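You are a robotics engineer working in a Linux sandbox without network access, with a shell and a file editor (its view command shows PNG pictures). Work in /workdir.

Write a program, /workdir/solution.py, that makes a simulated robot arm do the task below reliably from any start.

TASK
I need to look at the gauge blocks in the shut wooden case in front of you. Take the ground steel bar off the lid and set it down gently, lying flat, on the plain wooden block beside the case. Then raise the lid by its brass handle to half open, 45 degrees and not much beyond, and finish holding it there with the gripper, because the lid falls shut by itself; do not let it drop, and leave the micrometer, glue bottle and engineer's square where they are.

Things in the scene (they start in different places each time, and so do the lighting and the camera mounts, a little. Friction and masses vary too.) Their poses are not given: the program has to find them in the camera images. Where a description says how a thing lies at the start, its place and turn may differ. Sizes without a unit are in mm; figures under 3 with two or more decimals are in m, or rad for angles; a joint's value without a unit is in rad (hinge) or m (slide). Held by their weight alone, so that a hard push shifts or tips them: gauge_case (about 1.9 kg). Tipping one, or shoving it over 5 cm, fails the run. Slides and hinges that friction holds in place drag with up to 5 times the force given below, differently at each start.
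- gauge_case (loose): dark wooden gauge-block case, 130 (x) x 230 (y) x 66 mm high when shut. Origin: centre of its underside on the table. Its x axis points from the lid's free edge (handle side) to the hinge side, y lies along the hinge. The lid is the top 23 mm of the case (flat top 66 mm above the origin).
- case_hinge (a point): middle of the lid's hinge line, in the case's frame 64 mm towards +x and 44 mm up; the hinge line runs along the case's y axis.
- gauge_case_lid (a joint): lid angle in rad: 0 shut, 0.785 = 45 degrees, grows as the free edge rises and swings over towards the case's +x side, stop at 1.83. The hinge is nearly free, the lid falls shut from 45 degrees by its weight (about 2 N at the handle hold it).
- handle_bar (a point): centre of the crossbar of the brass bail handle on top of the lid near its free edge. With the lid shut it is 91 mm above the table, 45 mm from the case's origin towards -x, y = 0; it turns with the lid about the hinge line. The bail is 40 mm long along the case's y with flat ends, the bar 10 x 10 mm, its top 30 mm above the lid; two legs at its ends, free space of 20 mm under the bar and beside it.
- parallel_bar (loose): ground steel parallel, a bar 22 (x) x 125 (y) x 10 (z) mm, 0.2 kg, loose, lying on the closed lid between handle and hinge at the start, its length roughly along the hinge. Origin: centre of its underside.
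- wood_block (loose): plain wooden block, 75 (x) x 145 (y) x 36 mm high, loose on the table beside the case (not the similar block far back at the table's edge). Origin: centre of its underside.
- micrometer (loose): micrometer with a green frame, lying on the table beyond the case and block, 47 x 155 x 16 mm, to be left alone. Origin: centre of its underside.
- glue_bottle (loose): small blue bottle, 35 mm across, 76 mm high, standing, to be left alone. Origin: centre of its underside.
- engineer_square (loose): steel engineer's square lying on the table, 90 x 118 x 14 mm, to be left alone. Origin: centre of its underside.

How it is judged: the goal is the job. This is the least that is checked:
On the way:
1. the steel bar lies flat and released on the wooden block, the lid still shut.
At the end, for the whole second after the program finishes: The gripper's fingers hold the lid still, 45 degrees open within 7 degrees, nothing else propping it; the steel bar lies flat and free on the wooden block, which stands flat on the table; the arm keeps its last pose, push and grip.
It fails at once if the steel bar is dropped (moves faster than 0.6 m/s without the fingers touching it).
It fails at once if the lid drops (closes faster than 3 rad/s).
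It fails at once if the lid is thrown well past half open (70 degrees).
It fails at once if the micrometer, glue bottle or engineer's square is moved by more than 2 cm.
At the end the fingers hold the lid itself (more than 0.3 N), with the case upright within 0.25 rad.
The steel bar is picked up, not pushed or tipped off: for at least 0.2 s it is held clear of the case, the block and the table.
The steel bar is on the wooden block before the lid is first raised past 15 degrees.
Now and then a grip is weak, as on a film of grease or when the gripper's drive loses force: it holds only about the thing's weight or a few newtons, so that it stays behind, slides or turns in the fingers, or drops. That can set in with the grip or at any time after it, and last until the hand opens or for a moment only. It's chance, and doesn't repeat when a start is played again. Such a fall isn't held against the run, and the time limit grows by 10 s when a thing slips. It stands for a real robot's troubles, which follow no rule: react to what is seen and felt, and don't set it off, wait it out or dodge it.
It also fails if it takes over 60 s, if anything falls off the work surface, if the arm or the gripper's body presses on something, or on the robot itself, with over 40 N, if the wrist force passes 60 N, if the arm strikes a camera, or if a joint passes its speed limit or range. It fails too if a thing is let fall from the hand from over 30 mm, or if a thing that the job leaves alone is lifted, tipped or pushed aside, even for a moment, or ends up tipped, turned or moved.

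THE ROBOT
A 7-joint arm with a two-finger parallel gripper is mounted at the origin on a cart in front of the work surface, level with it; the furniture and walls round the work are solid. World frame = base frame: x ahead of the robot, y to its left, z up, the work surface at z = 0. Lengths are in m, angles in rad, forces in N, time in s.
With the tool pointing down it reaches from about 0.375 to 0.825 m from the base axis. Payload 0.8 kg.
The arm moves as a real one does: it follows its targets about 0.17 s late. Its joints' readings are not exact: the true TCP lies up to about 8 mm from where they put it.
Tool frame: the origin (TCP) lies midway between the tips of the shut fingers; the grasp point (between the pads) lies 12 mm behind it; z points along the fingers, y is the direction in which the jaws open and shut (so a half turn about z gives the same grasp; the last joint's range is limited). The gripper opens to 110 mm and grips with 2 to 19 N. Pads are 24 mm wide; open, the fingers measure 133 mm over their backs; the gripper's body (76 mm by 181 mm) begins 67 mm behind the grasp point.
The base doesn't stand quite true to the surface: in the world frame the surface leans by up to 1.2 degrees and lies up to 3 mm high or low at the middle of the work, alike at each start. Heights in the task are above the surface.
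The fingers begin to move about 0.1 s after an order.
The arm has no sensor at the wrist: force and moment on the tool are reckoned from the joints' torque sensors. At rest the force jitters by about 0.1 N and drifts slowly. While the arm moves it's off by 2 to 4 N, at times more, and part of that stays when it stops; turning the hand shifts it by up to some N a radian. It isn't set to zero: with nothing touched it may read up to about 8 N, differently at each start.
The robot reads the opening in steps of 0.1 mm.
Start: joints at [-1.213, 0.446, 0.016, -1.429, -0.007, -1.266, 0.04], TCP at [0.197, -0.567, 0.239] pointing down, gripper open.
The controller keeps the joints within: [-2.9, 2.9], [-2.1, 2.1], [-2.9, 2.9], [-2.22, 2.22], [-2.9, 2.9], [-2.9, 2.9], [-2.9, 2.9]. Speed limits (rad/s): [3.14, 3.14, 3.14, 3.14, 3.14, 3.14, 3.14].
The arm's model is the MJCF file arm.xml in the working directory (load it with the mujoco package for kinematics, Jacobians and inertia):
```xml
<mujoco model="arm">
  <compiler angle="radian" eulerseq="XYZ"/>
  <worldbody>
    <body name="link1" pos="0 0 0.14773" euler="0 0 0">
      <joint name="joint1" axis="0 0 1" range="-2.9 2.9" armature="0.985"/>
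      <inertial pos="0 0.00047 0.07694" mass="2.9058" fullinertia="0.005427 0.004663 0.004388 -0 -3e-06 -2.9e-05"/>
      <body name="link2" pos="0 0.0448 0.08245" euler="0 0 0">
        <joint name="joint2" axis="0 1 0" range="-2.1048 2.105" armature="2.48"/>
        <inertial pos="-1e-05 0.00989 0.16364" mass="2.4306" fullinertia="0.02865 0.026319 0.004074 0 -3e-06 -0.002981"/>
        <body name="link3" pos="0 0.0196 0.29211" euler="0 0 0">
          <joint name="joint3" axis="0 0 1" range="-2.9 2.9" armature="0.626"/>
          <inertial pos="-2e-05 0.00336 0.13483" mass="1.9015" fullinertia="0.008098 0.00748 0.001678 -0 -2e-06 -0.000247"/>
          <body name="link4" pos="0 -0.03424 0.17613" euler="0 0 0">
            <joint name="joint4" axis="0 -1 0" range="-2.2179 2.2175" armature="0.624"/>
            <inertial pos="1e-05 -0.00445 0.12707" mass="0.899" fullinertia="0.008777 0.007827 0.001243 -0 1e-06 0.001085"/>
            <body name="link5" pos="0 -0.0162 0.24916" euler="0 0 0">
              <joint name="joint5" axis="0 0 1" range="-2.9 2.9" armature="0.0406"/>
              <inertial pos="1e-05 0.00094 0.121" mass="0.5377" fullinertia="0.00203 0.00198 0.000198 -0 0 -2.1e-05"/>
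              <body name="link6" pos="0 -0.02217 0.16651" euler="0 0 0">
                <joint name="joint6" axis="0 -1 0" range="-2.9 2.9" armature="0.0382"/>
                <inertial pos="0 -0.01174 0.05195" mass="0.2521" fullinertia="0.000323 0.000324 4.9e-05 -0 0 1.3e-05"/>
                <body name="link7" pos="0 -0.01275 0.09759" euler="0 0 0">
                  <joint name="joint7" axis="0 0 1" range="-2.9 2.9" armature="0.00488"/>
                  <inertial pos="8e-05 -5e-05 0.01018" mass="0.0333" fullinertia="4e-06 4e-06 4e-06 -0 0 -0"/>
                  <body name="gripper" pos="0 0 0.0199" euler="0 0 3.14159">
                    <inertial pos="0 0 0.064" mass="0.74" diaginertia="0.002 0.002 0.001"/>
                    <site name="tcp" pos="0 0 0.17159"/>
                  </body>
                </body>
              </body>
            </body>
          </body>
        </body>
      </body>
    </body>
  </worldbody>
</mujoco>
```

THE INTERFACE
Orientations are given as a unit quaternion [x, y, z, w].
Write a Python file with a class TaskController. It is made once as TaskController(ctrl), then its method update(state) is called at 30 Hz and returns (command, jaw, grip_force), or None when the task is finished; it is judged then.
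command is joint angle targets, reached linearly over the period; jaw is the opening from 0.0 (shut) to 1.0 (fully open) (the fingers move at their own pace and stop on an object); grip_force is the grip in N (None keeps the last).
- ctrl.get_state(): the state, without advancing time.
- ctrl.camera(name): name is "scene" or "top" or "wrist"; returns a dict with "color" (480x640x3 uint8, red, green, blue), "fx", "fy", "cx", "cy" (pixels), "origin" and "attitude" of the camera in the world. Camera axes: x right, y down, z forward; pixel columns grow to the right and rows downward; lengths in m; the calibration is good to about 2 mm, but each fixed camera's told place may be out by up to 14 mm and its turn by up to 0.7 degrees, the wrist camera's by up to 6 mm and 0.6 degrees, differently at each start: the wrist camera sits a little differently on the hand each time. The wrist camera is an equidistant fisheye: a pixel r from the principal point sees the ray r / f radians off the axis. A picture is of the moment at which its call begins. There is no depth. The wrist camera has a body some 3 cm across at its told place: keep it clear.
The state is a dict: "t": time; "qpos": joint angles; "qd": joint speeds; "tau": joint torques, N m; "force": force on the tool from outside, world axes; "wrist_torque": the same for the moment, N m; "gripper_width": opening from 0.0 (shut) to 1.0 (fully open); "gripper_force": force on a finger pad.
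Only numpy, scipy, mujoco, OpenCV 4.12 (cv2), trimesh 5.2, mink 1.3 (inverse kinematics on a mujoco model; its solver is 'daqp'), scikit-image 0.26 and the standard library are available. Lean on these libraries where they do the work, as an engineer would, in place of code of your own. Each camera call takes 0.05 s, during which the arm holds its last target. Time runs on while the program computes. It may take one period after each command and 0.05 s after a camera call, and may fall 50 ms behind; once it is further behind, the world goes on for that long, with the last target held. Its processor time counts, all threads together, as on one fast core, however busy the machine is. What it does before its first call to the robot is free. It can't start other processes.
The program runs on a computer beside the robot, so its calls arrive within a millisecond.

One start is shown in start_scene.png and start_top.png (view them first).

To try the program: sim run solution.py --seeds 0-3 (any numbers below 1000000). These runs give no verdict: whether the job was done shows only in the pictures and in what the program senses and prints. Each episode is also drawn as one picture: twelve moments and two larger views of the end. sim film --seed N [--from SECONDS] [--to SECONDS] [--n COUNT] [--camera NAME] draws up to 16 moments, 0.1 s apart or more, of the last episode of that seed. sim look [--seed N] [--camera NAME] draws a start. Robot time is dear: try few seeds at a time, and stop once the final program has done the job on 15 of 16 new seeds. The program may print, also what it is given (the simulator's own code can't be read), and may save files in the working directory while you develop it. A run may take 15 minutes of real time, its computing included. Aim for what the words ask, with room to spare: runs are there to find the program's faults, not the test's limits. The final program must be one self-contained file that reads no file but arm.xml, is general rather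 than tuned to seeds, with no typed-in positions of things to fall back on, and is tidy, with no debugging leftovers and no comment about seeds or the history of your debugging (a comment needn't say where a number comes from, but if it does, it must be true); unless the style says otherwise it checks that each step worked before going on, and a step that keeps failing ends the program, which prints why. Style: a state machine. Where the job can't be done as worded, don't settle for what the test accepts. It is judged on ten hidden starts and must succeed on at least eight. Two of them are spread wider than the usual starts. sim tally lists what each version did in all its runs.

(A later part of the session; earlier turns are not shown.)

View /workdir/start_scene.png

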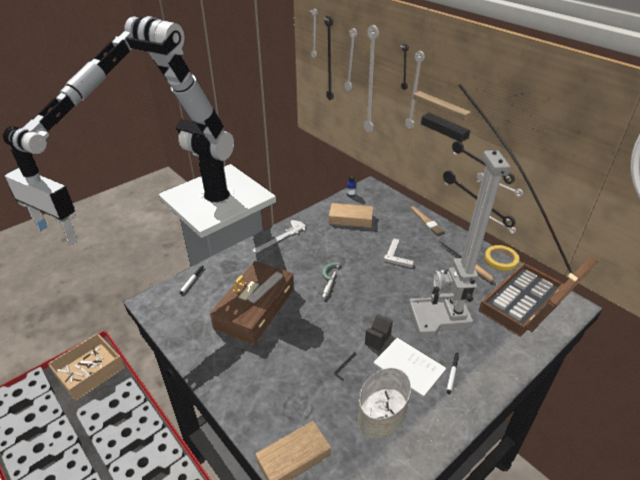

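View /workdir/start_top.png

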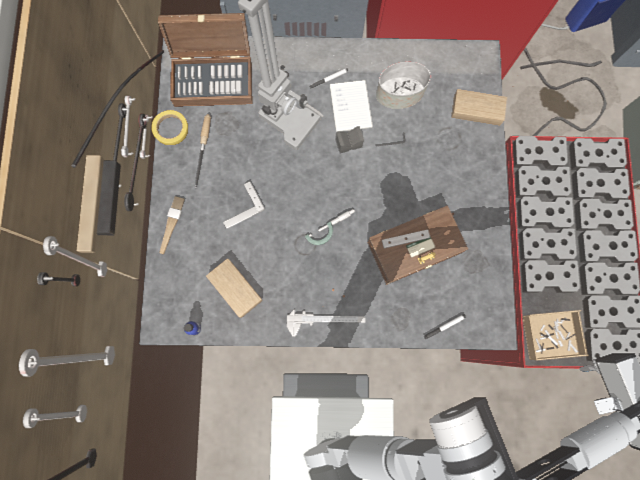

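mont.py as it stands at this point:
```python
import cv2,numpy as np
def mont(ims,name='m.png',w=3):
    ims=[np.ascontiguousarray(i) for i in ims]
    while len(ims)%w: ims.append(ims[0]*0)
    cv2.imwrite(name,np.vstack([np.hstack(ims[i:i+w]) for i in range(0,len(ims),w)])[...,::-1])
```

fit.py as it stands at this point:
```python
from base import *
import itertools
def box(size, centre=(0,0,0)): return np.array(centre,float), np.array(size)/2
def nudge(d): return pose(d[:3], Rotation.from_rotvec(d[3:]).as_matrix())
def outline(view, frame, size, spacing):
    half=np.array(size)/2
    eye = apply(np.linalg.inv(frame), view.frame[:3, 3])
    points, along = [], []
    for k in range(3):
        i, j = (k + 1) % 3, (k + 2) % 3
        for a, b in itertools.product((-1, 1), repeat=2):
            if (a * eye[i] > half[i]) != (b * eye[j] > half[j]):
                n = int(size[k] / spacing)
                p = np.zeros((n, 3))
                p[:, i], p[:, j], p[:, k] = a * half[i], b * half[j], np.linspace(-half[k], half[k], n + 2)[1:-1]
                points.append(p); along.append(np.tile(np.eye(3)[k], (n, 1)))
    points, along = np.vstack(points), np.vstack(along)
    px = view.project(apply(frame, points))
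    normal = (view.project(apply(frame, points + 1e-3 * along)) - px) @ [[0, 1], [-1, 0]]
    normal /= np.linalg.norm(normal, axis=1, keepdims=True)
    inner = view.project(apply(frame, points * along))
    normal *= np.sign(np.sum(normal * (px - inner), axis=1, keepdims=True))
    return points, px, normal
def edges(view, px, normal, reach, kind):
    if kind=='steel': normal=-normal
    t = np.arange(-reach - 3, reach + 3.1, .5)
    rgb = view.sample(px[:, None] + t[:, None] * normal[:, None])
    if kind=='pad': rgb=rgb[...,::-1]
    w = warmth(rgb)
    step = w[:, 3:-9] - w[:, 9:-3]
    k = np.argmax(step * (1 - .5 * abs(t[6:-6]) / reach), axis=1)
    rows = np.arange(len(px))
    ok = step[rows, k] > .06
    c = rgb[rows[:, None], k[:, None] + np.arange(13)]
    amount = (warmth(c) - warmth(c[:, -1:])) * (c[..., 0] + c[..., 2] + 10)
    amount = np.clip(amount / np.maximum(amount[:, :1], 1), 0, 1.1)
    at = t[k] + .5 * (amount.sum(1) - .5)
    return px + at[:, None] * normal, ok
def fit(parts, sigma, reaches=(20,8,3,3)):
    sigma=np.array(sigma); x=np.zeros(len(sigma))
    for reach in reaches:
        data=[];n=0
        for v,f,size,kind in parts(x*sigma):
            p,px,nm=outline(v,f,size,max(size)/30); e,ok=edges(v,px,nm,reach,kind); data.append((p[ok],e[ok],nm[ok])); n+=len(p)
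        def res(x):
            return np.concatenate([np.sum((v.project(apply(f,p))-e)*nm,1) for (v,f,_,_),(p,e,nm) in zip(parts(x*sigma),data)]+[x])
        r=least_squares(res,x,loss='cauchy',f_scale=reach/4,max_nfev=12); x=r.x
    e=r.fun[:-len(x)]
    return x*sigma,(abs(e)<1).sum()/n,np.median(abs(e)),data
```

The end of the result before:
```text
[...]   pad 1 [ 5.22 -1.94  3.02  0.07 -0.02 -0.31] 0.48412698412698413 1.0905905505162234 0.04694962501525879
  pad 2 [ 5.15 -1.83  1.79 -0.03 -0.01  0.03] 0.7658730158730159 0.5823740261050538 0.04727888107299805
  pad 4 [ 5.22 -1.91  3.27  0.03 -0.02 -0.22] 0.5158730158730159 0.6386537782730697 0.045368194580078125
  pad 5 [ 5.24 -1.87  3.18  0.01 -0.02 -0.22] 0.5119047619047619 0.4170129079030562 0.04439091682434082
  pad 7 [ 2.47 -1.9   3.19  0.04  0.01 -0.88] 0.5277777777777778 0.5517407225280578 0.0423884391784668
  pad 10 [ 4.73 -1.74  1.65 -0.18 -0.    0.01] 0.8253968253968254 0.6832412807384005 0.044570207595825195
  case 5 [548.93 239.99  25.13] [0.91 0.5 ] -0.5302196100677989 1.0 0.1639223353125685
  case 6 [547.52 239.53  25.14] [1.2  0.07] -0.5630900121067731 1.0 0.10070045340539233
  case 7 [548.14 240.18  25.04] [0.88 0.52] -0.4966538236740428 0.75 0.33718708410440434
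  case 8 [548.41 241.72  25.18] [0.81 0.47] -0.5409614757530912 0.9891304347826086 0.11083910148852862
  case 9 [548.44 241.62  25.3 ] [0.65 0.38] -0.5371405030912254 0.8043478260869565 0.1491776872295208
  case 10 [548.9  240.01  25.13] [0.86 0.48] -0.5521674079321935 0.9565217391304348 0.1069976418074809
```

```bash
cd /workdir; cat > t4.py <<'E'
from fit import *
from mont import *
import pickle,glob,time,copy
np.set_printoptions(suppress=True,linewidth=170,precision=2)
P=[pickle.load(open(f,'rb')) for f in sorted(glob.glob('data/p1*'))]
U=np.array([1e3]*3+[57.3]*3);ims=[]
for sh,_ in P:
    V=[View(s,True) for s in sh]; M=np.linalg.inv(sh[1]['tool'])@V[1].frame
    case=sh[0]['case']@pose((0,0,-.033))
    d,q,e,_=fit(lambda d:[(V[5],case@nudge(d),(.13,.23,.066),'wood')],[.02]*3+[.02,.02,.1],(40,20,8,3)); case=case@nudge(d)
    def parts(d):
        out=[]
        for k in (1,2,4,5,6,7,8,9,10):
            v=copy.copy(V[k]); v.frame=sh[k]['tool']@nudge(d[:6])@M
            w=sh[k]['st']['gripper_width']*.11
            if k in(1,2,4,9,10):
                for s in (-1,1): out.append((v,sh[k]['tool']@pose((d[15],s*(w/2+.0015+d[16]),-.012-d[14]/2)),np.array((.024,.003,.024))+d[12:15],'pad'))
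            if k>4: out.append((v,case@nudge(d[6:12]),(.13,.23,.066),'wood'))
        return out
    d,q,e,data=fit(parts,[.01]*3+[.02]*3+[.02]*3+[.05]*3+[.002,.0005,.002,.002,.001],(20,8,4,3,3))
    print('BA cam',d[:6]*U,q,e,'z',(case@nudge(d[6:12]))[:3,3]*1e3,'pad',d[12:]*1e3)
    im=cv2.resize(sh[1]['color'][270:390,160:520],None,fx=4,fy=4,interpolation=cv2.INTER_CUBIC)
    for (v,f,_,_),(p,e,n) in list(zip(parts(d),data))[:2]:
        for pts,col in ((v.project(apply(f,p)),(255,0,0)),(e,(0,255,0))):
            for p in pts: cv2.circle(im,tuple(((p+.5-[160,270])*4).astype(int).tolist()),1,col,-1)
    ims.append(im)
mont(ims,'m2.png',1)
E
python t4.py
```

View /workdir/m2.png

```text
BA cam [-0.7  -1.1   3.32 -0.35  0.23  0.02] 0.7195796460176991 0.4796972543898436 z [ 538.27 -193.44   32.75] pad [-0.   -0.    0.01 -1.55  0.3 ]
BA cam [ 2.06  3.24  1.82 -0.13  0.12  0.28] 0.734375 0.44886768898456825 z [ 618.27 -159.84   30.86] pad [-0.   -0.   -0.02 -1.48  0.34]
BA cam [ 3.94 -1.93  0.67  0.22  0.11 -0.27] 0.7328539823008849 0.5511211687197357 z [547.76 240.58  27.8 ] pad [ 0.    0.    0.01 -1.58  0.24]
```

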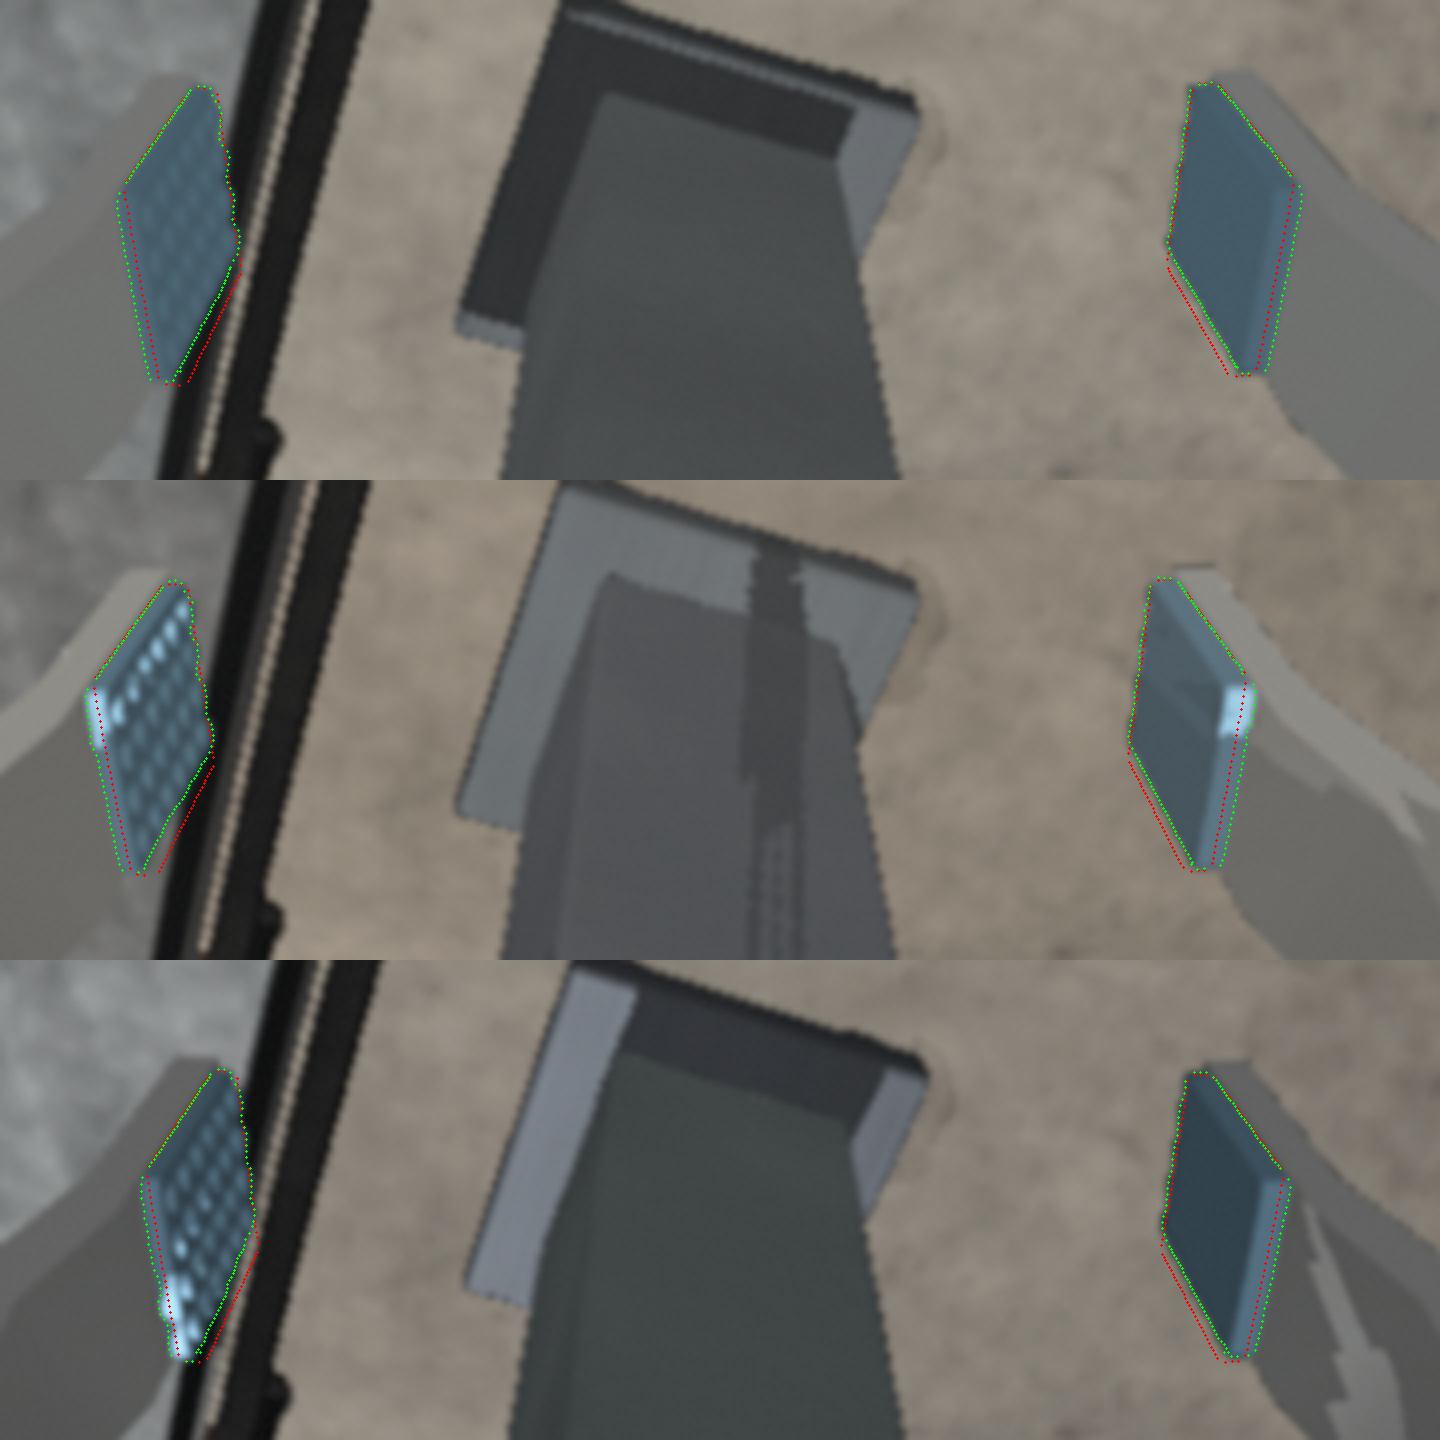

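```bash
cd /workdir; sed -i 's/data.append((p\[ok\],e/data.append((p[ok]\/size,e/; s/np.sum((v.project(apply(f,p))-e)\*nm,1) for (v,f,_,_)/np.sum((v.project(apply(f,p*sz))-e)*nm,1) for (v,f,sz,_)/' fit.py
sed -i 's/-.012-d\[14\]\/2))/-.012-d[14]\/2),turn("x",s*d[17]))/; s/.002,.002,.001\]/.002,.002,.001,.03]/; s/for (v,f,_,_),(p,e,n)/for (v,f,sz,_),(p,e,n)/; s/apply(f,p))/apply(f,p*sz))/' t4.py; python t4.py
```

```text
BA cam [-0.68 -1.01  4.   -0.31  0.23 -0.1 ] 0.933649289099526 0.1705375746410166 z [ 538.25 -193.41   32.08] pad [-2.51 -0.2   3.08  0.3  -0.22  1.99]
BA cam [ 2.13  3.19  2.47 -0.19  0.11  0.01] 0.9479665071770335 0.2128243844365635 z [ 618.36 -159.75   30.22] pad [-2.57 -0.24  3.12  0.44 -0.17  3.1 ]
BA cam [ 3.97 -1.86  0.75  0.24  0.1  -0.38] 0.9300947867298578 0.1859288922841017 z [547.77 240.57  27.73] pad [-2.58 -0.25  3.28  0.22 -0.17  2.84]
```

```bash
cd /workdir; cat > solution.py <<'E'
"""Move the steel bar from the gauge case to the wooden block, then hold the lid half open.

The top camera finds the case and the block roughly. The wrist camera, calibrated on the
gripper's own blue pads, measures them by fitting the outlines of boxes to colour edges.
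Poses are 4 x 4 matrices; a thing's frame is at the centre of its box. Units: m, rad, N, s.
"""
import itertools
from collections import Counter

import cv2
import mink
import mujoco
import numpy as np
from scipy.optimize import least_squares
from scipy.spatial.transform import Rotation

cv2.setNumThreads(1)

# The things. HINGE and HANDLE_CENTRE are in the case's frame.
CASE = np.array([0.130, 0.230, 0.066])
LID = np.array([0.130, 0.230, 0.023])
BLOCK = np.array([0.075, 0.145, 0.036])
BAR = np.array([0.022, 0.125, 0.010])
HANDLE = np.array([0.010, 0.040, 0.030])
HINGE = np.array([0.064, 0.0, 0.011])
HANDLE_CENTRE = np.array([-0.045, 0.0, 0.048])
CASE_HUE, BLOCK_HUE = 0.41, 0.59  # (green - blue) / (red - blue)
HALF_OPEN = np.radians(45)

# The robot.
PERIOD = 1 / 30
STROKE = 0.110
GRIP = 19.0
PAD = np.array([0.0215, 0.0028, 0.0271])  # the blue part, as measured in wrist pictures
DOWN = np.diag([1.0, -1.0, -1.0])

# The method.
TIP_GAP = 0.0015  # between the fingertips and the surface under the bar
HANDLE_DEPTH = 0.008  # of the grasp point below the handle's top
TOUCH, KNOCK = 4.0, 12.0  # rises of force that mean "it rests" and "something is in the way"
MAX_TRIES = 5


class Failure(Exception):
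    """The job cannot go on."""


# ---------------------------------------------------------------- geometry

inverse = np.linalg.inv


def pose(position=(0, 0, 0), rotation=np.eye(3)):
    frame = np.eye(4)
    frame[:3, :3], frame[:3, 3] = rotation, position
    return frame


def turn(axis, angle):
    return Rotation.from_euler(axis, angle).as_matrix()


def up(height):
    return pose((0, 0, height))


def nudge(change):
    """The pose for a shift and a rotation vector."""
    return pose(change[:3], Rotation.from_rotvec(change[3:6]).as_matrix())


def apply(frame, points):
    return np.asarray(points) @ frame[:3, :3].T + frame[:3, 3]


def bearing(frame):
    return np.arctan2(frame[1, 3], frame[0, 3])


def swing(case, angle):
    """The motion, in the world, of anything fixed to the lid when that opens by the angle."""
    hinge = case @ pose(HINGE)
    return hinge @ pose(rotation=turn("y", angle)) @ inverse(hinge)


def box_distance(frame, size, points):
    beyond = abs(apply(inverse(frame), points)) - size / 2
    return np.linalg.norm(np.maximum(beyond, 0), axis=-1)


def is_over(frame, size, points):
    return bool(np.all(abs(apply(inverse(frame), points))[..., :2] <= size[:2] / 2))


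def hand_boxes(opening):
    """Opposite corners, in the tool frame, of boxes round the gripper's body and fingers."""
    boxes = [((-0.039, -0.091, -0.150), (0.039, 0.091, -0.077))]
    for side in (-1, 1):
        y = side * opening / 2
        boxes += [((-0.013, y, -0.030), (0.013, y + side * 0.012, 0.0)),
                  ((-0.015, y, -0.068), (0.015, y + side * 0.017, -0.030)),
                  ((-0.020, y, -0.077), (0.020, y + side * 0.045, -0.068))]
    return np.array(boxes)


def hand_clearance(tool, opening, obstacles):
    """Least distance to the obstacles of the hand, without the last 4 mm of the fingers."""
    lattice = np.array(list(itertools.product(np.linspace(0, 1, 7), repeat=3)))
    points = np.vstack([a + lattice * (b - a) for a, b in hand_boxes(opening)])
    points = apply(tool, points[points[:, 2] < -0.004])
    return min(box_distance(frame, size, points).min() for frame, size in obstacles)


# ---------------------------------------------------------------- vision

class View:
    """A picture from a pinhole camera."""

    def __init__(self, shot):
        self.rgb = shot["color"].astype(np.float32)
        self.focal = np.array([shot["fx"], shot["fy"]])
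        self.centre = np.array([shot["cx"], shot["cy"]])
        self.frame = pose(shot["origin"], Rotation.from_quat(shot["attitude"]).as_matrix())

    def project(self, points):
        p = apply(inverse(self.frame), points)
        return self.centre + self.focal * p[..., :2] / p[..., 2:]

    def sample(self, pixels):
        return cv2.remap(self.rgb, pixels.astype(np.float32), None, cv2.INTER_LINEAR,
                         borderMode=cv2.BORDER_REPLICATE)

    def rectify(self, plane, size, step):
        """The colours on a grid in a plane, and the grid."""
        x, y = np.meshgrid(*(np.arange(-s / 2, s / 2, step) for s in size[:2]), indexing="ij")
        grid = np.dstack([x, y, np.zeros_like(x)])
        return self.sample(self.project(apply(plane, grid))), grid


class WristView(View):
    """A picture from the fisheye, whose told pose is corrected by mount (in the tool frame)."""

    def __init__(self, shot, tool, opening, mount):
        super().__init__(shot)
        self.tool, self.opening = tool, opening
        self.frame = tool @ mount @ inverse(tool) @ self.frame

    def project(self, points):
        p = apply(inverse(self.frame), points)
        r = np.maximum(np.linalg.norm(p[..., :2], axis=-1, keepdims=True), 1e-9)
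        return self.centre + self.focal * p[..., :2] / r * np.arctan2(r, p[..., 2:])

    def hidden(self, points):
        """Which points lie behind the hand."""
        eye = apply(inverse(self.tool), self.frame[:3, 3])
        rays = apply(inverse(self.tool), points) - eye
        cuts = (hand_boxes(self.opening) - eye) / rays[:, None, None]
        enter, leave = cuts.min(axis=2).max(axis=2), cuts.max(axis=2).min(axis=2)
        return np.any((enter < leave) & (enter > 0) & (enter < 1), axis=1)


def warmth(rgb):
    """High on brass and wood, near 0 on grey, low on blue; much the same in light and shade."""
    return (rgb[..., 0] - rgb[..., 2]) / (rgb[..., 0] + rgb[..., 2] + 10)


# Kinds of edge. Each takes colour profiles that run from the inside to the outside, and gives
# a contrast, which finds the edge, and a measure linear in colour, which places it finely.

def wood_edge(rgb):
    w = warmth(rgb)
    return w, (w - w[:, -1:]) * (rgb[..., 0] + rgb[..., 2])


def pad_edge(rgb):
    return wood_edge(rgb[..., ::-1])


def steel_on_wood_edge(rgb):
    return [-values[:, ::-1] for values in wood_edge(rgb[:, ::-1])]


def bright_edge(rgb):
    return 0.3 * np.log(rgb[..., 2] + 5), rgb[..., 2]


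def outline(view, frame, size):
    """Points on a box's silhouette (in its frame), their pixels and outward image normals."""
    half, eye = size / 2, apply(inverse(frame), view.frame[:3, 3])
    points, along = [], []
    for k, a, b in itertools.product(range(3), (-1, 1), (-1, 1)):
        i, j = (k + 1) % 3, (k + 2) % 3
        if (a * eye[i] > half[i]) != (b * eye[j] > half[j]):
            for s in np.linspace(-1, 1, int(40 * size[k] / size.max()) + 2)[1:-1]:
                points.append(np.roll([s, a, b], k) * half)
                along.append(np.eye(3)[k])
    points, along = np.array(points), np.array(along)
    pixels, ahead, inner = (view.project(apply(frame, p))
                            for p in (points, points + 0.001 * along, points * along))
    normals = (ahead - pixels) @ [[0, 1], [-1, 0]]
    normals *= np.sign(np.sum(normals * (pixels - inner), axis=1, keepdims=True))
    return points, pixels, normals / np.linalg.norm(normals, axis=1, keepdims=True)


def find_edges(view, frame, size, kind, reach):
    """Search up to reach pixels across a box's outline for its edges.

    Gives the outline points that found one, those edges' pixels and normals, and the number
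    of points tried.
    """
    points, pixels, normals = outline(view, frame, size)
    offsets = np.arange(-reach - 3, reach + 3.1, 0.5)
    rgb = view.sample(pixels[:, None] + offsets[:, None] * normals[:, None])
    contrast = kind(rgb)[0]
    steps = contrast[:, 3:-9] - contrast[:, 9:-3]
    best = np.argmax(steps * (1 - 0.5 * abs(offsets[6:-6]) / reach), axis=1)
    rows = np.arange(len(points))
    level = kind(rgb[rows[:, None], best[:, None] + np.arange(13)])[1]
    inside = (level - level[:, -1:]) / np.maximum(level[:, :1] - level[:, -1:], 1)
    across = offsets[best] + 0.5 * (np.clip(inside, -0.1, 1.1).sum(axis=1) - 0.5)
    tried = (kind is pad_edge) | ~view.hidden(apply(frame, points))
    found = tried & (steps[rows, best] > 0.06)
    edges = pixels + across[:, None] * normals
    return points[found], edges[found], normals[found], tried.sum()


def fit(model, size, kind, spread, reach):
    """Fit parameters, expected within spread of zero, so that boxes lie on their edges.

    model(parameters) lists pairs of view and box frame. Gives the parameters and the share of
    the outline that then agrees with the pictures.
    """
    def residuals(scaled):
        return np.concatenate(
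            [np.sum((view.project(apply(frame, points)) - edges) * normals, axis=1)
             for (view, frame), (points, edges, normals, _) in zip(model(scaled * spread), found)]
            + [scaled])

    scaled = np.zeros(len(spread))
    for pixels in np.geomspace(reach, 3, 4).round():
        found = [find_edges(view, frame, size, kind, pixels)
                 for view, frame in model(scaled * spread)]
        scaled = least_squares(residuals, scaled, loss="cauchy", f_scale=pixels / 4, max_nfev=10).x
    agreeing = np.sum(abs(residuals(scaled)[:-len(spread)]) < 1.2)
    return scaled * spread, agreeing / max(sum(tried for *_, tried in found), 20)


def fit_box(views, guess, size, kind, spread, reach):
    change, share = fit(lambda c: [(view, guess @ nudge(c)) for view in views],
                        size, kind, spread, reach)
    return guess @ nudge(change), share


def fit_mount(view):
    """How the wrist camera sits away from its told place, from where it sees the pads."""
    pads = [pose((0.0003, side * (view.opening / 2 + 0.0013), -PAD[2] / 2)) for side in (-1, 1)]
    change, share = fit(lambda c: [(view, view.tool @ inverse(nudge(c)) @ pad) for pad in pads],
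                        PAD, pad_edge, [0.006] * 3 + [0.001, 0.001, 0.003], 24)
    return nudge(change), share


def fit_lid(view, case, angle):
    """The lid's angle, starting from a guess and allowing for a small shift of the case."""
    def model(change):
        moved = case @ nudge(change)
        return [(view, swing(moved, angle + change[6]) @ moved @ up((CASE[2] - LID[2]) / 2))]

    change, share = fit(model, LID, wood_edge, [3e-4, 1e-3, 1e-4, 3e-3, 1e-4, 0.01, 0.2], 36)
    return angle + change[6], share


def match_rectangle(inside, outside, grid, size, rim):
    """The rectangle that is best filled with inside and rimmed with outside; 1 is perfect."""
    step = grid[1, 0, 0] - grid[0, 0, 0]
    n = int(np.linalg.norm(size[:2] / 2 + rim) / step) + 1
    x, y = np.mgrid[-n:n + 1, -n:n + 1] * step
    matches = []
    for yaw in np.radians(np.arange(-90, 90, 4)):
        c, s = np.cos(yaw), np.sin(yaw)
        beyond = np.maximum(abs(c * x + s * y) - size[0] / 2, abs(c * y - s * x) - size[1] / 2)
        score = sum(cv2.filter2D(np.float32(image), -1, np.float32(zone / zone.sum()),
                                 borderType=cv2.BORDER_CONSTANT)
                    for image, zone in ((inside, beyond < 0),
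                                        (outside, (beyond > 0) & (beyond < rim)))) - 1
        at = np.unravel_index(score.argmax(), score.shape)
        matches.append((pose(grid[at], turn("z", yaw)), score[at]))
    return max(matches, key=lambda match: match[1])


def rectify_reach(view, height):
    """The plane at a height over the area that the arm reaches, its colours and its grid."""
    plane = pose((0.58, 0, height))
    return plane, *view.rectify(plane, (0.72, 1.2), 0.004)


def find_wood(view, size, hue):
    """A wooden box of a size and hue, standing on the grey bench."""
    plane, rgb, grid = rectify_reach(view, size[2])
    rgb = rgb * 128 / np.median(rgb, axis=(0, 1))
    wood = warmth(rgb) > 0.09
    hues = (rgb[..., 1] - rgb[..., 2]) / np.maximum(rgb[..., 0] - rgb[..., 2], 1)
    found, score = match_rectangle(wood & (abs(hues - hue) < 0.11), ~wood, grid, size, 0.03)
    return plane @ found @ up(-size[2] / 2), score


def find_moved_bar(before, now):
    """A bar-shaped patch that has become brighter between two pictures from above."""
    plane, old, grid = rectify_reach(before, BLOCK[2] / 2)
    gain = np.log((rectify_reach(now, BLOCK[2] / 2)[1][..., 2] + 5) / (old[..., 2] + 5))
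    new = gain - np.median(gain) > 0.15
    found, score = match_rectangle(new, ~new, grid, BAR, 0.012)
    return plane @ found, score


def find_bar_on(view, support, size):
    """The bar, if it lies flat on top of a wooden box."""
    plane = support @ up(size[2] / 2 + BAR[2])
    rgb, grid = view.rectify(plane, size + 0.12, 0.002)
    on_top = np.all(abs(grid[..., :2]) < size[:2] / 2 - 0.006, axis=2)
    wood = warmth(rgb) > np.percentile(warmth(rgb)[on_top], 60) - 0.1
    found, _ = match_rectangle(np.where(on_top, ~wood, 0.5), np.where(on_top, wood, 0.5),
                               grid, BAR, 0.008)
    bar, share = fit_box([view], plane @ found @ up(-BAR[2] / 2), BAR, steel_on_wood_edge,
                         [0.01, 0.01, 1e-4, 1e-3, 1e-3, 0.1], 12)
    return bar if share > 0.45 and is_over(support, size, bar[:3, 3]) else None


def find_fallen_bar(views, guess, floor):
    """The bar near a guess, lying on the floor or leaning with one end on it."""
    fits = []
    for slope in (0, 0.3, -0.3, 0.6, -0.6):
        start = guess @ pose(rotation=turn("x", slope))
        start[2, 3] = floor + BAR[2] + BAR[1] / 2 * abs(np.sin(slope))
        fits.append(fit_box(views, start, BAR * (1, 1, 0.01), bright_edge,
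                            [0.01, 0.01, 0.005, 0.1, 0.02, 0.1], 24))
    face, share = max(fits, key=lambda result: result[1])
    return face @ up(-BAR[2] / 2) if share > 0.55 else None


def brass_share(view, case):
    """How much of the place where the handle's top belongs is warmer in colour than the lid."""
    lid, _ = view.rectify(case @ up(CASE[2] / 2), CASE, 0.004)
    top, _ = view.rectify(case @ pose(HANDLE_CENTRE) @ up(HANDLE[2] / 2), 0.8 * HANDLE, 0.001)
    return np.mean(warmth(top[..., [1, 1, 2]]) > np.median(warmth(lid[..., [1, 1, 2]])) + 0.06)


# ---------------------------------------------------------------- kinematics

class Arm:
    def __init__(self, q):
        model = mujoco.MjModel.from_xml_path("arm.xml")
        self.joints = mink.Configuration(model, q)
        self.task = mink.FrameTask("tcp", "site", position_cost=1.0, orientation_cost=0.3)
        self.posture = mink.PostureTask(model, 0.002 * np.array([0, 0, 1, 0, 1, 0, 0]))
        self.posture.set_target(np.zeros(7))
        self.limits = [mink.ConfigurationLimit(model, min_distance_from_limits=0.04)]

    def tool(self, q):
        self.joints.update(q)
        return self.joints.get_transform_frame_to_world("tcp", "site").as_matrix()

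    def solve(self, q, target, steps=4):
        """Joint angles nearer to a tool pose; no joint turns more than 0.02 rad in a step."""
        self.joints.update(q)
        self.task.set_target(mink.SE3.from_matrix(target))
        for _ in range(steps):
            move = mink.solve_ik(self.joints, [self.task, self.posture], 1.0, "daqp",
                                 damping=1e-4, limits=self.limits)
            self.joints.integrate_inplace(move, 0.02 / max(abs(move).max(), 0.02))
        return self.joints.q

    def reaches(self, target):
        yaw = polar(target)[5]
        q = self.solve(np.array([bearing(target), 0.45, 0, -1.6, 0, -1.1,
                                 np.clip(-yaw, -2.8, 2.8)]), target, 90)
        error = abs(self.tool(q) - target).max()
        return error < 0.001 and -2.16 < q[3] < -0.45 and abs(q[6]) < 2.7


def polar(tool):
    """Bearing, radius and height of a tool pose, and its rotation from facing outward and down."""
    angle = bearing(tool)
    rotation = Rotation.from_matrix(turn("z", -angle) @ tool[:3, :3] @ DOWN).as_rotvec()
    return np.array([angle, np.hypot(*tool[:2, 3]), tool[2, 3], *rotation])


def from_polar(p):
    return pose(rotation=turn("z", p[0])) @ nudge([p[1], 0, *p[2:]]) @ pose(rotation=DOWN)


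# ---------------------------------------------------------------- the state machine

class TaskController:
    """Each state is a generator that yields once a period and returns the next state."""

    def __init__(self, ctrl):
        self.ctrl = ctrl
        self.state = ctrl.get_state()
        self.command = np.array(self.state["qpos"])
        self.arm = Arm(self.command)
        self.home = self.target = self.arm.tool(self.command)
        self.jaw = STROKE
        self.mount = np.eye(4)
        self.case = self.block = self.bar = None
        self.first_view = self.surveyed_case = None
        self.bar_in_hand = None
        self.lid_angle = 0.0
        self.machine = self.run()

    def update(self, state):
        self.state = state
        try:
            next(self.machine)
        except StopIteration:
            return None
        except Failure as why:
            print(f"Stopped at {state['t']:.1f} s: {why}")
            return None
        self.command = self.arm.solve(self.command, self.target)
        return self.command, self.jaw / STROKE, GRIP

    def run(self):
        self.setbacks = Counter()
        step = self.survey
        while step:
            step = yield from step()

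    def retry(self, step, why):
        """The state to go on with after a setback, unless that setback keeps coming."""
        self.setbacks[why] += 1
        if self.setbacks[why] >= MAX_TRIES:
            raise Failure(f"{why}, {MAX_TRIES} times")
        print(f"{self.state['t']:.1f} s: {why}; next: {step.__name__}")
        return step

    # ---- senses

    def tool(self):
        return self.arm.tool(self.state["qpos"])

    def opening(self):
        return self.state["gripper_width"] * STROKE

    def holds(self, width):
        return abs(self.opening() - width) < 0.004

    def pushed_up(self, limit):
        """A test for the upward force on the tool having risen by the limit from now."""
        zero = self.state["force"][2]
        return lambda: self.state["force"][2] - zero > limit

    def wrist_view(self):
        self.state = self.ctrl.get_state()
        return WristView(self.ctrl.camera("wrist"), self.tool(), self.opening(), self.mount)

    # ---- motions; those that take a stop test give True if it cut them short

    def follow(self, path, seconds, stop=None):
        for u in np.linspace(0, 1, int(seconds / PERIOD) + 2)[1:]:
            if stop and stop():
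                return True
            self.target = path(u ** 3 * (10 - 15 * u + 6 * u * u))
            yield
        return False

    def wait(self, seconds=0.45, stop=None):
        return (yield from self.follow(lambda _: self.target, seconds, stop))

    def move(self, goal, speed=0.3, stop=None):
        a, b = polar(self.target), polar(goal)
        seconds = 0.4 + max(np.linalg.norm(goal[:3, 3] - self.target[:3, 3]) / speed,
                            np.linalg.norm(b[3:] - a[3:]) / 1.2)
        return (yield from self.follow(lambda u: from_polar(a + u * (b - a)), seconds, stop))

    def descend(self, goal, speed, limit):
        """Move down to the goal, but stay where the hand is if it meets the force limit."""
        touched = self.pushed_up(limit)
        met = (yield from self.move(goal, speed, touched)) or (yield from self.wait(0.3, touched))
        if met:
            self.target = self.tool()
        return met

    def rise(self, speed=0.2, stop=None):
        """Go straight up until the fingertips, and a bar in them, would clear the handle."""
        height = self.case[2, 3] + HANDLE_CENTRE[2] + HANDLE[2] / 2 + 0.02 - self.target[2, 3]
        return height > 0 and (yield from self.move(up(height) @ self.target, speed, stop))

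    def set_jaw(self, opening):
        """Order an opening and wait until the fingers have stopped."""
        self.jaw = opening
        yield from self.wait(0.2)
        for _ in range(15):
            before = self.opening()
            yield from self.wait(0.1)
            if abs(self.opening() - before) < 0.0002:
                break

    def first_reachable(self, tools, purpose):
        for tool in tools:
            if self.arm.reaches(tool):
                return tool
        raise Failure(f"the arm cannot reach a pose to {purpose}")

    def look_down_at(self, frame, size):
        """Take a wrist picture from above a box."""
        top = up(size[2] / 2) @ pose(frame[:3, 3], turn("z", bearing(frame) / 2))
        tools = (top @ pose(rotation=turn("y", tilt)) @ pose((-0.045, 0, 0.10), DOWN)
                 for tilt in (0, 0.15, -0.15, 0.3, -0.3))
        yield from self.rise()
        self.jaw = STROKE
        yield from self.move(self.first_reachable(tools, "look from"))
        yield from self.wait(0.55)
        return self.wrist_view()

    def swing_lid(self, angle):
        """Carry the handle round the hinge, turning the hand with it; True if it gets away."""
        start, change = self.target, angle - self.lid_angle
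        self.lid_angle = angle

        def lost():
            return not self.holds(HANDLE[1])

        return ((yield from self.follow(lambda u: swing(self.case, u * change) @ start,
                                        0.6 + abs(change) / 0.4, lost))
                or (yield from self.wait(0.4, lost)))

    # ---- states: finding the things

    def survey(self):
        """Calibrate the wrist camera, and find the case and the block from above."""
        yield
        self.first_view = View(self.ctrl.camera("top"))
        mount, share = fit_mount(self.wrist_view())
        if share < 0.6:
            return self.retry(self.survey, "the wrist camera does not see the pads")
        self.case, case_score = find_wood(self.first_view, CASE, CASE_HUE)
        self.block, block_score = find_wood(self.first_view, BLOCK, BLOCK_HUE)
        if min(case_score, block_score) < 0.35:
            return self.retry(self.survey, "the top camera does not see both case and block")
        self.mount, self.surveyed_case = mount, self.case
        return self.measure_block

    def measure(self, guess, size):
        """Look at a wooden box. Gives the view, the box's pose, and whether it was seen well."""
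        view = yield from self.look_down_at(guess, size)
        level = pose(guess[:3, 3], turn("z", np.arctan2(guess[1, 0], guess[0, 0])))
        plane = level @ up(size[2] / 2)
        rgb, grid = view.rectify(plane, size + 0.16, 0.004)
        wood = warmth(rgb) > np.percentile(warmth(rgb), 25) + 0.09
        near, _ = match_rectangle(wood, ~wood, grid, size, 0.02)
        frame, share = fit_box([view], level @ near, size, wood_edge,
                               [0.01, 0.01, 0.01, 0.005, 0.005, 0.1], 20)
        return (view, frame, True) if share > 0.5 else (view, guess, False)

    def measure_block(self):
        _, self.block, seen = yield from self.measure(self.block, BLOCK)
        if not seen:
            return self.retry(self.measure_block, "the block's outline is not found")
        return self.measure_case

    def measure_case(self):
        """Measure the case, which way it faces, and the bar on its lid."""
        view, self.case, seen = yield from self.measure(self.case, CASE)
        if not seen:
            return self.retry(self.measure_case, "the case's outline is not found")
        self.case = max((self.case, self.case @ pose(rotation=turn("z", np.pi))),
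                        key=lambda case: brass_share(view, case))
        self.bar = find_bar_on(view, self.case, CASE)
        if self.bar is None:
            return self.retry(self.search_for_bar, "the bar is not on the lid")
        return self.grasp_bar

    def search_for_bar(self):
        """Find a fallen bar by what has changed in the top camera's picture."""
        yield from self.rise()
        yield from self.move(self.home, 0.4)
        yield from self.wait()
        guess, score = find_moved_bar(self.first_view, View(self.ctrl.camera("top")))
        if score < 0.25:
            return self.retry(self.measure_case, "the bar is not on the bench")
        guess[:2, 3] += self.case[:2, 3] - self.surveyed_case[:2, 3]
        views = []
        for side in (-1, 1):
            views.append((yield from self.look_down_at(pose((0, 0.04 * side, 0)) @ guess, BAR)))
        under = apply(inverse(self.case), guess[:3, 3])
        floor = apply(self.case, (*under[:2], -CASE[2] / 2))[2]
        for self.bar in (find_bar_on(views[-1], self.case, CASE),
                         find_bar_on(views[-1], self.block, BLOCK),
                         find_fallen_bar(views, guess, floor)):
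            if self.bar is not None:
                return self.grasp_bar
        return self.retry(self.search_for_bar, "the fallen bar does not show a flat side")

    # ---- states: moving the bar

    def plan_bar_grasp(self):
        """A tool pose and opening across the bar, as near its middle as there is room for."""
        obstacles = [(self.case, CASE), (self.case @ pose(HANDLE_CENTRE), HANDLE),
                     (self.block, BLOCK)]
        slope = np.arcsin(self.bar[2, 1])
        upright = np.clip(-slope, -0.35, 0.35) * (abs(slope) > 0.1)
        for shift, opening, tilt in itertools.product(
                (0, 0.01, -0.01, 0.02, -0.02, 0.03, -0.03), (0.038, 0.029), (0, upright)):
            height = TIP_GAP - BAR[2] / 2
            tools = [self.bar @ pose((0, shift, height), turn("x", tilt) @ turn("z", yaw) @ DOWN)
                     for yaw in (np.pi / 2, -np.pi / 2)]
            for tool in sorted(tools, key=lambda tool: abs(polar(tool)[5])):
                if hand_clearance(tool, opening, obstacles) > 0.002 and self.arm.reaches(tool):
                    return tool, opening
        raise Failure("the hand has no room to grasp the bar")

    def grasp_bar(self):
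        grasp, self.jaw = self.plan_bar_grasp()
        yield from self.move(grasp @ up(-0.05))
        yield from self.wait(0.2)
        if (yield from self.descend(grasp, 0.05, KNOCK)):
            return self.retry(self.where_to_look(), "the fingers met something beside the bar")
        yield from self.set_jaw(0)
        if not self.holds(BAR[0]):
            yield from self.set_jaw(0.038)
            return self.retry(self.where_to_look(), "the fingers missed the bar")
        self.bar_in_hand = inverse(grasp) @ self.bar
        return self.carry_bar

    def where_to_look(self):
        """The state that looks for the bar on whatever is under the hand."""
        here = self.tool()[:3, 3]
        if is_over(self.case, CASE, here):
            return self.measure_case
        return self.check_bar if is_over(self.block, BLOCK, here) else self.search_for_bar

    def placing_pose(self):
        """The tool pose that lays the held bar along the middle of the block."""
        rest = self.block @ up((BLOCK[2] + BAR[2]) / 2)
        tools = [rest @ pose(rotation=turn("z", yaw)) @ inverse(self.bar_in_hand)
                 for yaw in (0, np.pi)]
        tools.sort(key=lambda tool: abs(polar(tool)[5] - polar(self.target)[5]))
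        return self.first_reachable(tools, "lay the bar on the block")

    def carry_bar(self):
        def lost():
            return not self.holds(BAR[0])

        place = self.placing_pose()
        if ((yield from self.rise(0.1, lost))
                or (yield from self.move(up(self.target[2, 3] - place[2, 3]) @ place, 0.25, lost))
                or (yield from self.move(up(0.005) @ place, 0.12, lost))
                or (yield from self.wait(0.3, lost))):
            return self.retry(self.where_to_look(), "the bar slipped from the fingers")
        return self.place_bar

    def place_bar(self):
        """Creep down until the block takes the bar's weight, then let go."""
        for _ in range(2):
            if (yield from self.descend(up(-0.0065) @ self.target, 0.006, TOUCH)):
                yield from self.set_jaw(0.045)
                return self.check_bar
        raise Failure("the block is not felt under the bar")

    def check_bar(self):
        """See that the bar lies flat and wholly on the block."""
        view, self.block, seen = yield from self.measure(self.block, BLOCK)
        if not seen:
            return self.retry(self.check_bar, "the block's outline is not found")
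        self.bar = find_bar_on(view, self.block, BLOCK)
        if self.bar is None:
            return self.retry(self.search_for_bar, "the bar does not lie flat on the block")
        corners = np.array(list(itertools.product((-0.5, 0.5), repeat=3))) * BAR
        if not is_over(self.block, BLOCK, apply(self.bar, corners)):
            return self.retry(self.grasp_bar, "the bar overhangs the block")
        return self.grasp_handle

    # ---- states: raising the lid

    def plan_handle_grasp(self):
        """A grasp on the handle's flat ends, tilted so that the arm can follow the lid."""
        point = self.case @ pose(HANDLE_CENTRE) @ up(HANDLE[2] / 2 - HANDLE_DEPTH)
        for tilt in np.radians([-15, -8, -22, 0, -30, 8, 15, 22]):
            tool = point @ pose(rotation=turn("y", tilt) @ DOWN) @ up(0.012)
            if all(map(self.arm.reaches, (tool, up(0.04) @ tool,
                                          swing(self.case, HALF_OPEN + 0.05) @ tool))):
                return tool
        raise Failure("the arm cannot follow the handle")

    def grasp_handle(self):
        _, self.case, seen = yield from self.measure(self.case, CASE)
        if not seen:
            return self.retry(self.grasp_handle, "the case's outline is not found")
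        grasp = self.plan_handle_grasp()
        self.jaw, self.lid_angle = 0.06, 0.0
        yield from self.move(up(0.04) @ grasp)
        yield from self.wait(0.2)
        if (yield from self.descend(grasp, 0.06, KNOCK)):
            return self.retry(self.release_handle, "the fingers met something beside the handle")
        yield from self.set_jaw(0)
        if not self.holds(HANDLE[1]):
            return self.retry(self.release_handle, "the fingers missed the handle")
        return self.raise_lid

    def raise_lid(self):
        """Open the lid a little, then to half open, then dwell, seeing each time that it follows."""
        for angle in (np.radians(10), HALF_OPEN, HALF_OPEN):
            if (yield from self.swing_lid(angle)):
                return self.retry(self.release_handle, "the handle slipped from the fingers")
            measured, share = fit_lid(self.wrist_view(), self.case, angle)
            yield
            if share < 0.4 or not self.holds(HANDLE[1]):
                return self.retry(self.lower_lid, "the lid is not seen in the hand")
            self.lid_angle = measured
            if abs(measured - angle) > np.radians(2.5):
                return self.retry(self.lower_lid, "the handle slides in the fingers")
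        print(f"Done: the bar is on the block and the lid is held at "
              f"{np.degrees(self.lid_angle):.1f} degrees.")
        return None

    def lower_lid(self):
        yield from self.swing_lid(0.0)
        return self.release_handle

    def release_handle(self):
        yield from self.set_jaw(0.06)
        return self.grasp_handle
E
cat > dev_tail.py <<'E'

# ======== dev
import pickle, time, os
np.set_printoptions(suppress=True,linewidth=170,precision=2)
_fit=fit
def fit(model,size,kind,spread,reach):
    c,s=_fit(model,size,kind,spread,reach)
    if VERB: print('   fit',kind.__name__,size[0],c*np.array([1e3]*3+[57.3]*4)[:len(c)],round(s,2))
    return c,s
class Spy:
    def __init__(s,c): s.c=c; s.shots=[]
    def get_state(s): return s.c.get_state()
    def camera(s,n):
        st=s.c.get_state(); sh=s.c.camera(n); s.shots.append(dict(sh,name=n,st=st)); return sh
Base=TaskController
class TaskController(Base):
    def __init__(s,c):
        s.log=[]; s.name=''; super().__init__(Spy(c))
    def run(s):
        s.setbacks=Counter(); step=s.survey
        while step:
            s.name=step.__name__
            if VERB: print(f"{s.state['t']:.1f}",s.name,round(s.opening()*1e3,1),round(s.state['gripper_force'],1))
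            step=yield from step()
            if s.name=='check_bar' and s.bar is not None:
                r=inverse(s.block)@s.bar; print('  bar on block',r[:3,3]*1e3,np.degrees(np.arctan(r[1,0]/r[0,0])).round(1))
            if s.name=='measure_case' and s.bar is not None:
                r=inverse(s.case)@s.bar; print('  case',s.case[:3,3]*1e3,np.degrees(np.arctan2(s.case[1,0],s.case[0,0])).round(),'block',s.block[:3,3]*1e3,'bar',r[:2,3]*1e3,np.degrees(np.arctan(r[1,0]/r[0,0])).round(1))
    def descend(s,g,sp,lim):
        met=yield from super().descend(g,sp,lim)
        if s.name=='place_bar': print('  touch',met,'gap mm',round(((inverse(s.block)@s.tool()@s.bar_in_hand)[2,3]-.023)*1e3,2))
        return met
    def update(s,st):
        r=super().update(st); s.log.append((st,s.name,s.target.copy(),s.tool()))
        if r is None:
            f=f'data/r_{time.time_ns()%10**12}.pkl'; print(f); pickle.dump((s.ctrl.shots,s.log,dict(mount=s.mount,case=s.case,block=s.block)),open(f,'wb'))
        return r
VERB=True
E
cat > touch_tail.py <<'E'
Dev=TaskController
class TaskController(Dev):
    def grasp_bar(s):
        g,s.jaw=s.plan_bar_grasp()
        yield from s.move(g@up(-.05)); yield from s.move(g@up(-.004),.05); yield from s.wait(.6)
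        z=s.state['force'][2]
        for i in range(150):
            s.target=up(-.0001)@s.target; yield
            f=s.state['force'][2]-z
            if i%3==0 or f>1.5: print(round((inverse(s.case)@s.tool())[2,3]*1e3-33,2),round((inverse(s.case)@s.target)[2,3]*1e3-33,2),round(f,1))
            if f>6: break
        yield from s.move(g@up(-.03))
        return (yield from super().grasp_bar())
E
cat solution.py dev_tail.py touch_tail.py > dev.py; sim run dev.py --seeds 3-4
```

```text
seed 3: ran (36.03 s, 1.12 s of it while the program computed)
  peaks (forces smoothed over 0.04 s; joint_speed as a share of its limit): {'wrist_N': 15.61, 'joint_speed': 0.57}
  printed:
    0.0 survey 110.0 0.0
       fit pad_edge 0.0215 [-0.75 -1.01  3.98 -0.44  0.   -0.13] 0.99
    0.1 measure_block 110.0 0.0
       fit wood_edge 0.075 [-2.33 -0.24 -5.05 -1.22  0.05  0.24] 1.0
    4.3 measure_case 110.0 0.0
       fit wood_edge 0.13 [ 1.24  1.15 -1.2  -0.36  0.61 -0.66] 0.94
       fit steel_on_wood_edge 0.022 [ 0.35 -0.25  0.04  0.    0.   -1.66] 0.9
      case [ 538.01 -193.53   31.8 ] -17.0 block [553.66 168.22  12.95] bar [11.42 26.93] 24.3
    6.6 grasp_bar 110.0 0.0
    5.56 5.44 0.0
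    5.5 5.14 0.4
    5.29 4.84 0.0
    5.0 4.54 -0.2
    4.69 4.24 -0.1
    4.4 3.94 0.1
    4.1 3.64 0.1
    3.8 3.34 -0.0
    3.5 3.04 0.0
    3.29 2.74 1.1
    3.29 2.54 1.6
    3.29 2.44 1.6
    3.28 2.34 1.8
    3.26 2.24 3.1
    3.25 2.14 4.2
    3.24 2.04 4.8
    3.23 1.94 5.5
    3.23 1.84 6.0
    3.22 1.74 6.5
    15.1 carry_bar 21.9 23.1
    19.2 place_bar 21.8 19.0
      touch True gap mm 5.51
    20.2 check_bar 45.0 0.0
       fit wood_edge 0.075 [ 1.53  0.42 -0.1  -1.21  0.03  2.01] 1.0
       fit steel_on_wood_edge 0.022 [-0.7   0.61  0.03 -0.   -0.   -1.8 ] 1.0
      bar on block [-0.22  0.09 23.03] 0.2
    24.0 grasp_handle 110.0 0.0
       fit wood_edge 0.13 [ 0.91  3.   -0.02 -0.65  0.6   2.  ] 0.93
    29.3 raise_lid 39.9 19.0
       fit wood_edge 0.13 [-0.99  0.18  0.03  0.   -0.   -0.15 -0.21] 1.0
       fit wood_edge 0.13 [ 6.6   0.76 -4.2   0.06  0.    0.27  0.06] 0.88
       fit wood_edge 0.13 [ 6.61  0.77 -4.16  0.06  0.    0.28 -0.08] 0.88
    Done: the bar is on the block and the lid is held at 44.9 degrees.
    data/r_897022656996.pkl
seed 4: ran (54.56 s, 1.54 s of it while the program computed)
  peaks (forces smoothed over 0.04 s; joint_speed as a share of its limit): {'wrist_N': 21.2, 'joint_speed': 0.48}
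  printed:
    0.0 survey 110.0 0.0
       fit pad_edge 0.0215 [-1.53 -0.99 -2.94 -0.45 -0.    0.08] 0.99
    0.1 measure_block 110.0 0.0
       fit wood_edge 0.075 [-0.15  0.13 -0.9  -1.25  0.02  0.11] 1.0
    3.2 measure_case 110.0 0.0
       fit wood_edge 0.13 [-0.82  0.07 -4.05 -0.64  0.89 -0.67] 0.98
       fit steel_on_wood_edge 0.022 [-0.99 -0.89  0.06  0.   -0.    0.41] 0.99
      case [486.23 175.97  28.95] -5.0 block [ 479.55 -188.45   17.1 ] bar [23.98 24.14] -1.6
    5.5 grasp_bar 110.0 0.0
    5.58 5.46 0.2
    5.53 5.16 0.1
    5.36 4.86 0.3
    5.13 4.56 0.5
    4.8 4.26 0.6
    4.33 3.96 -0.0
    4.05 3.66 0.2
    3.94 3.46 1.6
    3.93 3.36 2.0
    3.93 3.26 2.4
    3.91 3.16 3.0
    3.9 3.06 3.7
    3.89 2.96 4.2
    3.88 2.86 5.0
    3.87 2.76 5.8
    3.86 2.66 6.6
    12.9 s: the fingers met something beside the bar; next: measure_case
    12.9 measure_case 38.1 5.9
       fit wood_edge 0.13 [ 1.06 -0.97  0.08 -0.72  0.87  2.  ] 0.93
       fit steel_on_wood_edge 0.022 [-0.98 -0.88  0.06  0.    0.    0.4 ] 1.0
      case [486.25 175.96  29.02] -5.0 block [ 479.55 -188.45   17.1 ] bar [23.99 24.15] -1.6
    15.7 grasp_bar 110.0 0.0
    5.59 5.46 -0.0
    5.54 5.16 0.1
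    5.37 4.86 -0.1
    5.14 4.56 0.1
    4.81 4.26 -0.1
    4.34 3.96 0.3
    4.06 3.66 -0.0
    3.89 3.36 1.4
    3.88 3.26 1.8
    3.87 3.16 2.2
    3.86 3.06 2.9
    3.85 2.96 3.4
    3.84 2.86 4.3
    3.83 2.76 5.0
    3.81 2.66 5.8
    3.81 2.56 6.3
    23.3 s: the fingers met something beside the bar; next: measure_case
    23.3 measure_case 38.1 5.9
       fit wood_edge 0.13 [ 1.02 -0.96  0.01 -0.71  0.86  2.  ] 0.93
       fit steel_on_wood_edge 0.022 [-0.96 -0.92  0.07  0.    0.    0.41] 1.0
      case [486.24 175.97  29.03] -5.0 block [ 479.55 -188.45   17.1 ] bar [24.   24.11] -1.6
    26.0 grasp_bar 110.0 0.0
    5.59 5.47 -0.0
    5.54 5.17 0.1
    5.37 4.87 -0.2
    5.14 4.57 0.0
    4.81 4.27 -0.0
    4.34 3.97 -0.2
    4.06 3.67 -0.6
    3.87 3.37 0.7
    3.85 3.07 2.1
    3.84 2.97 2.6
    3.82 2.87 3.3
    3.81 2.77 4.0
    3.8 2.67 4.8
    3.79 2.57 5.4
    3.78 2.47 6.0
    3.78 2.37 6.4
    34.3 carry_bar 21.9 25.8
    38.5 place_bar 21.9 19.0
      touch True gap mm 2.81
    40.0 check_bar 45.0 2.1
       fit wood_edge 0.075 [ 0.97 -0.02  0.16 -1.13 -0.01  2.97] 1.0
       fit steel_on_wood_edge 0.022 [-0.6   0.03  0.02 -0.   -0.   -1.46] 1.0
      bar on block [-0.1  -0.49 23.02] 0.5
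    42.5 grasp_handle 110.0 0.0
       fit wood_edge 0.13 [-2.6  -0.87 -0.03 -0.61  0.85 -2.07] 0.93
    47.9 raise_lid 39.9 19.0
       fit wood_edge 0.13 [-0.17 -0.19  0.   -0.04 -0.   -0.04  0.26] 0.99
       fit wood_edge 0.13 [ 5.54  0.32 -3.14  0.03  0.    0.4  -0.04] 0.88
       fit wood_edge 0.13 [ 5.59  0.32 -3.16  0.03  0.    0.41  0.01] 0.88
    Done: the bar is on the block and the lid is held at 45.0 degrees.
    data/r_909153507702.pkl
seed 3 drawn, picture: /workdir/pics/film_7_3.png
seed 4 drawn, picture: /workdir/pics/film_7_4.png
2 run
```

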